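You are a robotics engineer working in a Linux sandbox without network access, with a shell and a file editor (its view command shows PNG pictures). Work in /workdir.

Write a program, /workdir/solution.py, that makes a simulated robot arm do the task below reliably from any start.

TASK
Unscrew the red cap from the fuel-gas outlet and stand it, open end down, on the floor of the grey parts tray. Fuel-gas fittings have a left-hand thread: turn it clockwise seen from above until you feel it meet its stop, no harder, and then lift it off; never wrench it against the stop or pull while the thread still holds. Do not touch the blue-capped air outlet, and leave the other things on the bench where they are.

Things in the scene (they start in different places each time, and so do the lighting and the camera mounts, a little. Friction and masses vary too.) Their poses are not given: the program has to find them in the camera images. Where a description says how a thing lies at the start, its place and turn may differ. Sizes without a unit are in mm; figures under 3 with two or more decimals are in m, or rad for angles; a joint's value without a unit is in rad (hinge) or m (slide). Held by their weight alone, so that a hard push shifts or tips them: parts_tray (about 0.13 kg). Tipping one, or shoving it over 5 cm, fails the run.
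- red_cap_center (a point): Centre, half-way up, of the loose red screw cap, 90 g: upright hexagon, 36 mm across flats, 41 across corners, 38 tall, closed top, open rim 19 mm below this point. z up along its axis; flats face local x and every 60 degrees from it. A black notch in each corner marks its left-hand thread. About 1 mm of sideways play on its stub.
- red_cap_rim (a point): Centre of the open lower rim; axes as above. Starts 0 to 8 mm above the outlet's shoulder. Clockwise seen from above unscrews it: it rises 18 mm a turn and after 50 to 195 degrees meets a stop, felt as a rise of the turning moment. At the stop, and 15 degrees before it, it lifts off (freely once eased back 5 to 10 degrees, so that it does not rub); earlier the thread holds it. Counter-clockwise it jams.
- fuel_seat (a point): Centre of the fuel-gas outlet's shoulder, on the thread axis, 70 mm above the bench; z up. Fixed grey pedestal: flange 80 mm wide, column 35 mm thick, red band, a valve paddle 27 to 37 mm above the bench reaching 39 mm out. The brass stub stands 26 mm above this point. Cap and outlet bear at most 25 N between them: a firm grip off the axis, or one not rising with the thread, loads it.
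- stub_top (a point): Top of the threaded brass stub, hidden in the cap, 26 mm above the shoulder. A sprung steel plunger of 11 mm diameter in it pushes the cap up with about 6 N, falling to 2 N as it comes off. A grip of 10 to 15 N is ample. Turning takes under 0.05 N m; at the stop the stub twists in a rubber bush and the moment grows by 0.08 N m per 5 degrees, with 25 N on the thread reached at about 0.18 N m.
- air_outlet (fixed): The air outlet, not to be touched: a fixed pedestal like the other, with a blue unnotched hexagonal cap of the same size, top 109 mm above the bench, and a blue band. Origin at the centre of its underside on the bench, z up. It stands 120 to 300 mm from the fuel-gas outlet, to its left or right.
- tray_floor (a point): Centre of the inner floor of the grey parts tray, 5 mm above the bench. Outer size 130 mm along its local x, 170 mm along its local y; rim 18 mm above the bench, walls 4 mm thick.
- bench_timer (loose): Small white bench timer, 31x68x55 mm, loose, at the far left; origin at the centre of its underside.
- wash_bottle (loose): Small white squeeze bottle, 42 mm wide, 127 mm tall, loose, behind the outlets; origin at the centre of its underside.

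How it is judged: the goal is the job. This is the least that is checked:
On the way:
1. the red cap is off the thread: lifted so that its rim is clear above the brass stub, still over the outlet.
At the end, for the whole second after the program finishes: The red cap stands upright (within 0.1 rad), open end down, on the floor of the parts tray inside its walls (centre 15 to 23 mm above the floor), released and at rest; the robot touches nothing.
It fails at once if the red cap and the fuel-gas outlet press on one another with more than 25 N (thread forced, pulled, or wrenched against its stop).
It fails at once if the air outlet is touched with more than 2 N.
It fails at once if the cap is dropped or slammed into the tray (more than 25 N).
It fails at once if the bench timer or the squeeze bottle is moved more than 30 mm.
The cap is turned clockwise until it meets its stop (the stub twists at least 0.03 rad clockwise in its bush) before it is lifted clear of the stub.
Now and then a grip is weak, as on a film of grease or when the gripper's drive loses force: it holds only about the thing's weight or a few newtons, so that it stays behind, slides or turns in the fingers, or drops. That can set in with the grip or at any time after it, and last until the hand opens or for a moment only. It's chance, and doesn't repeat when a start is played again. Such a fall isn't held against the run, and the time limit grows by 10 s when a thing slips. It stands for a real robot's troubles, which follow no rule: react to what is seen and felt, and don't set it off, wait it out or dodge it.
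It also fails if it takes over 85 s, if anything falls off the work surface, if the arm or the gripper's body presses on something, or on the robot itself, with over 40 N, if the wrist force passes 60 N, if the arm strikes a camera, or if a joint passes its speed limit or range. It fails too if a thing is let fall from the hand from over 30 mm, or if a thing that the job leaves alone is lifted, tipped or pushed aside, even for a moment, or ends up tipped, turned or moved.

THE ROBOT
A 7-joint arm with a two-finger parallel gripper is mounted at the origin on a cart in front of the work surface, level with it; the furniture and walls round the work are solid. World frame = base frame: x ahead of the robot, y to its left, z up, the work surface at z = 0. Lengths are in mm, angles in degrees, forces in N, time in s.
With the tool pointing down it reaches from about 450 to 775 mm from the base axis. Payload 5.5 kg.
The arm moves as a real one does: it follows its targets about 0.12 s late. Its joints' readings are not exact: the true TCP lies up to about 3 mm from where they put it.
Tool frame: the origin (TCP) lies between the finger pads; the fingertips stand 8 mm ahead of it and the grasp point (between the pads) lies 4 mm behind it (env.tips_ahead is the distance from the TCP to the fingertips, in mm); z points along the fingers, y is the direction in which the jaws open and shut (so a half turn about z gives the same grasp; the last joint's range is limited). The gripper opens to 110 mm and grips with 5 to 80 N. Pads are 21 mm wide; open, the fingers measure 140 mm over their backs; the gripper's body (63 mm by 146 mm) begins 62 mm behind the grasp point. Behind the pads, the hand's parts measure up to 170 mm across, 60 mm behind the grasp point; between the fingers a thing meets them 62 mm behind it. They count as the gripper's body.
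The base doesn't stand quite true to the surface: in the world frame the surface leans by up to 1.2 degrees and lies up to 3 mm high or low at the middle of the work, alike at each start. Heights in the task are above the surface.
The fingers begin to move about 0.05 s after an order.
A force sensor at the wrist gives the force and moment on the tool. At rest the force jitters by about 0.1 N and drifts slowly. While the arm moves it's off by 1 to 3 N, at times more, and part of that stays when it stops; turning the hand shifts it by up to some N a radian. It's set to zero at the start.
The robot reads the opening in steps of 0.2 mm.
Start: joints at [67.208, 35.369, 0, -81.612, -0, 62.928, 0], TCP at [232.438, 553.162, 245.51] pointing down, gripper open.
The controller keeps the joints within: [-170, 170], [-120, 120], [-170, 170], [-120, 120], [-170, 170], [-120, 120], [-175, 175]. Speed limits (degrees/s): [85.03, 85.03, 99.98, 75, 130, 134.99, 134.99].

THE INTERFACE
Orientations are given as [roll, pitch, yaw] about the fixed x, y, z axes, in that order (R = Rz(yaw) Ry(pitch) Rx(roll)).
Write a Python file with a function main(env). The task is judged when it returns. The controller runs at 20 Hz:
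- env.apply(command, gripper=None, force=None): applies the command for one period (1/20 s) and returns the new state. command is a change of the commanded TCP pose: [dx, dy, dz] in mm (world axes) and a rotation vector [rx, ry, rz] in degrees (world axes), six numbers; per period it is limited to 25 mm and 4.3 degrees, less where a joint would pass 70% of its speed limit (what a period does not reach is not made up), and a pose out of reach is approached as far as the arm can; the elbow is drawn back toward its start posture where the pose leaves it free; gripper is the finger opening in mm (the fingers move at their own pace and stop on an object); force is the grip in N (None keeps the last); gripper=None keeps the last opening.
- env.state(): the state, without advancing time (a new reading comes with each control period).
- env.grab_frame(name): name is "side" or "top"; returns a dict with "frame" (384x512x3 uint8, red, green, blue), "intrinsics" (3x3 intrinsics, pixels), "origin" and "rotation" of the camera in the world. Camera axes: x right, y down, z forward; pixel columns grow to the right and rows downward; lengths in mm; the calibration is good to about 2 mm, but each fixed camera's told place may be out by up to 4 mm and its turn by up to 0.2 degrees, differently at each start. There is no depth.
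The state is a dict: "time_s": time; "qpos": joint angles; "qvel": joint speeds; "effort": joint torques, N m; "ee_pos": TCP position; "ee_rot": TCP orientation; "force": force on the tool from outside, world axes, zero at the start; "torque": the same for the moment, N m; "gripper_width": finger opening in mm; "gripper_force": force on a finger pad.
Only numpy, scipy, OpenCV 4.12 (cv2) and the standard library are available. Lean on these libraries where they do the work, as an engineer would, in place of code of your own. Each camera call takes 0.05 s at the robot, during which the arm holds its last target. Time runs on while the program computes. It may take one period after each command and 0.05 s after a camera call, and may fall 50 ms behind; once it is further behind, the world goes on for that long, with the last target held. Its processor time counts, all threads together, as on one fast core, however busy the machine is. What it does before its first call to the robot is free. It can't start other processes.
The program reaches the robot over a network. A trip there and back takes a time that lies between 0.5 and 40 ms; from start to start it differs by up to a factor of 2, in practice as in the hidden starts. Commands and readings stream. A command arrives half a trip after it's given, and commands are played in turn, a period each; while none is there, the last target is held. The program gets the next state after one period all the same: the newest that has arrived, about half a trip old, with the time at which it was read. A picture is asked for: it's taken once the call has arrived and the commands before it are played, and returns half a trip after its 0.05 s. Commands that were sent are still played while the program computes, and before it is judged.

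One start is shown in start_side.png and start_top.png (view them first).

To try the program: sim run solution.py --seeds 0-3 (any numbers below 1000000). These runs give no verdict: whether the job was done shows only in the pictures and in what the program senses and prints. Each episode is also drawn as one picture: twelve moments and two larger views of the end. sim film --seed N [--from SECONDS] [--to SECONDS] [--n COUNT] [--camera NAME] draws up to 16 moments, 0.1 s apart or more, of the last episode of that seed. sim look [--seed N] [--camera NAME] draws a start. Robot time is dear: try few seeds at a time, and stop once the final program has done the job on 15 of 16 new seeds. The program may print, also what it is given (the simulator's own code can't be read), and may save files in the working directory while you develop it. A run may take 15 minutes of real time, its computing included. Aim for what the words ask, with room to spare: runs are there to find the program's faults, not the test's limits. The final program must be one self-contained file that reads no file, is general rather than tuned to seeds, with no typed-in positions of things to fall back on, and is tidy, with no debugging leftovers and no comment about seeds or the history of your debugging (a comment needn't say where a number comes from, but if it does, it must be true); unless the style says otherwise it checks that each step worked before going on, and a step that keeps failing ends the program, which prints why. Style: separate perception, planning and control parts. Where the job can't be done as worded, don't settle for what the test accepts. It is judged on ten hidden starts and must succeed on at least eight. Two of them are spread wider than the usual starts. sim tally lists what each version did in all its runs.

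View /workdir/start_side.png

View /workdir/start_top.png

```bash
cd /workdir; ls -la; sim --help; sim run --help; sim look --help; sim film --help; nproc; python3 -V
```

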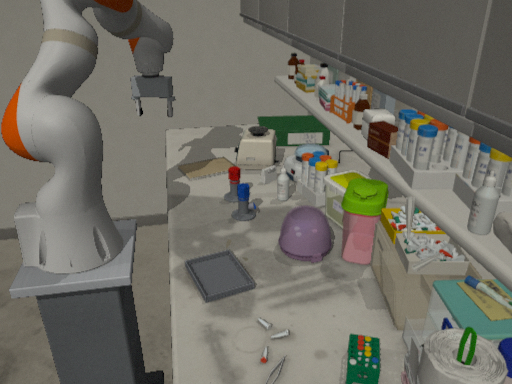

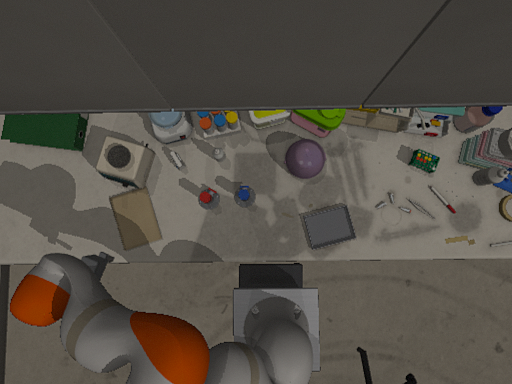

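```text
total 592
drwxr-xr-x  3 agent agent   4096 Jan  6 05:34 .
drwxr-xr-x 23 root  root    4096 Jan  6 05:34 ..
drwxr-xr-x  2 agent agent   4096 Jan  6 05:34 pics
-rw-r--r--  1 agent agent 310176 Jan  1  1970 start_side.png
-rw-r--r--  1 agent agent 278688 Jan  1  1970 start_top.png
usage: sim [-h] {run,look,film,tally} ...

positional arguments:
  {run,look,film,tally}

options:
  -h, --help            show this help message and exit
usage: sim run [-h] [--seeds SEEDS] [--film] program

positional arguments:
  program

options:
  -h, --help     show this help message and exit
  --seeds SEEDS
  --film
usage: sim look [-h] [--seed SEED] [--camera CAMERA]

options:
  -h, --help       show this help message and exit
  --seed SEED
  --camera CAMERA
usage: sim film [-h] [--seed SEED] [--from START] [--to STOP] [--n N]
                [--camera CAMERA]

options:
  -h, --help       show this help message and exit
  --seed SEED
  --from START
  --to STOP
  --n N
  --camera CAMERA
4
Python 3.13.15
```

```bash
cd /workdir; mkdir -p data; cat > cap.py <<'E'
import numpy as np, pickle, time
def main(env):
    d={n:[env.grab_frame(n) for _ in range(3)] for n in ("side","top")}
    s=env.state()
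    d['s']=s
    print(s, env.tips_ahead)
    for n in ("side","top"):
        f=d[n][0]; print(n,f['intrinsics'],f['origin'],f['rotation'], f.keys())
    pickle.dump(d,open('data/c_%d.pkl'%int(abs(d['top'][0]['origin'][0])*1000),'wb'))
E
time sim run cap.py --seeds 0-1; ls data pics; sim look --seed 2; sim tally
```

```text
seed 0: ran (1.72 s)
  peaks (forces smoothed over 0.04 s; joint_speed as a share of its limit): {'wrist_N': 0.04, 'joint_speed': 0.0}
  printed:
    {'time_s': 0.4083, 'qpos': array([ 6.72079072e+01,  3.53682755e+01,  3.40847673e-06, -8.16120860e+01,
            1.12015487e-04,  6.29278450e+01, -4.32696039e-04]), 'qvel': array([-0.01610213,  0.01486735, -0.01587368, -0.03862944,  0.00819874,
           -0.01667659, -0.05863858]), 'effort': array([-9.68071277e-01, -6.04741767e+01, -9.47829743e-01,  2.45733404e+01,
           -6.85049505e-01,  8.72340869e-02,  3.97611079e-02]), 'ee_pos': array([232.43823946, 553.16372919, 245.51465866]), 'ee_rot': array([ 1.79999899e+02,  9.17935021e-02, -1.12791708e+02]), 'force': array([-0.22996323, -0.13324977,  0.06306982]), 'torque': array([ 0.00189613, -0.00288909,  0.00416184]), 'gripper_force': 0.0, 'gripper_width': 110.594} 8.0
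    side [[444.30271371   0.         250.69734089]
     [  0.         444.30271371 198.86549696]
     [  0.           0.           1.        ]] [  296.04933012 -1150.83700527   652.13337293] [-115.12778075    1.92714831  -10.42263537] dict_keys(['frame', 'intrinsics', 'origin', 'rotation'])
    top [[371.12854272   0.         255.23629839]
     [  0.         371.12854272 192.17307742]
     [  0.           0.           1.        ]] [ 402.6955984    53.09456323 1391.77618667] [-175.19395924    0.65878639  -89.76882313] dict_keys(['frame', 'intrinsics', 'origin', 'rotation'])
seed 1: ran (1.76 s)
  peaks (forces smoothed over 0.04 s; joint_speed as a share of its limit): {'wrist_N': 0.04, 'joint_speed': 0.0}
  printed:
    {'time_s': 0.45, 'qpos': array([ 6.72080357e+01,  3.53684785e+01,  1.43654930e-04, -8.16121775e+01,
            4.27603433e-04,  6.29278507e+01, -1.66541758e-04]), 'qvel': array([-0.03603523, -0.02810492, -0.00141584, -0.0489962 ,  0.00212376,
            0.0215852 ,  0.02742914]), 'effort': array([-9.35274650e-01, -6.04895976e+01, -9.93714759e-01,  2.45452096e+01,
           -6.74762596e-01,  2.33716252e-02, -7.82630832e-03]), 'ee_pos': array([232.43404902, 553.16422885, 245.51196354]), 'ee_rot': array([ 1.79999536e+02,  9.14933786e-02, -1.12791875e+02]), 'force': array([-0.00493536, -0.0323451 ,  0.28333519]), 'torque': array([ 0.00086716, -0.00630677,  0.00642219]), 'gripper_force': 0.0, 'gripper_width': 110.594} 8.0
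    side [[444.30271371   0.         250.69734089]
     [  0.         444.30271371 198.86549696]
     [  0.           0.           1.        ]] [  313.84694875 -1145.94312864   674.95378685] [-116.95197687    1.32698615   -9.45134715] dict_keys(['frame', 'intrinsics', 'origin', 'rotation'])
    top [[371.12854272   0.         255.23629839]
     [  0.         371.12854272 192.17307742]
     [  0.           0.           1.        ]] [ 404.91002597   41.68885679 1388.70144189] [-176.62451656    0.37829525  -91.10867933] dict_keys(['frame', 'intrinsics', 'origin', 'rotation'])
2 run
data:
c_402695.pkl
c_404910.pkl

pics:
picture: /workdir/pics/look_1.png
version 1, cap.py: 2 runs, on seeds 0-1; peak wrist force 0 N, highest fall 0 mm, largest shift of a thing to be left alone 0 mm
The program as it stands hasn't run.

real	0m7.838s
user	0m0.027s
sys	0m0.008s
```

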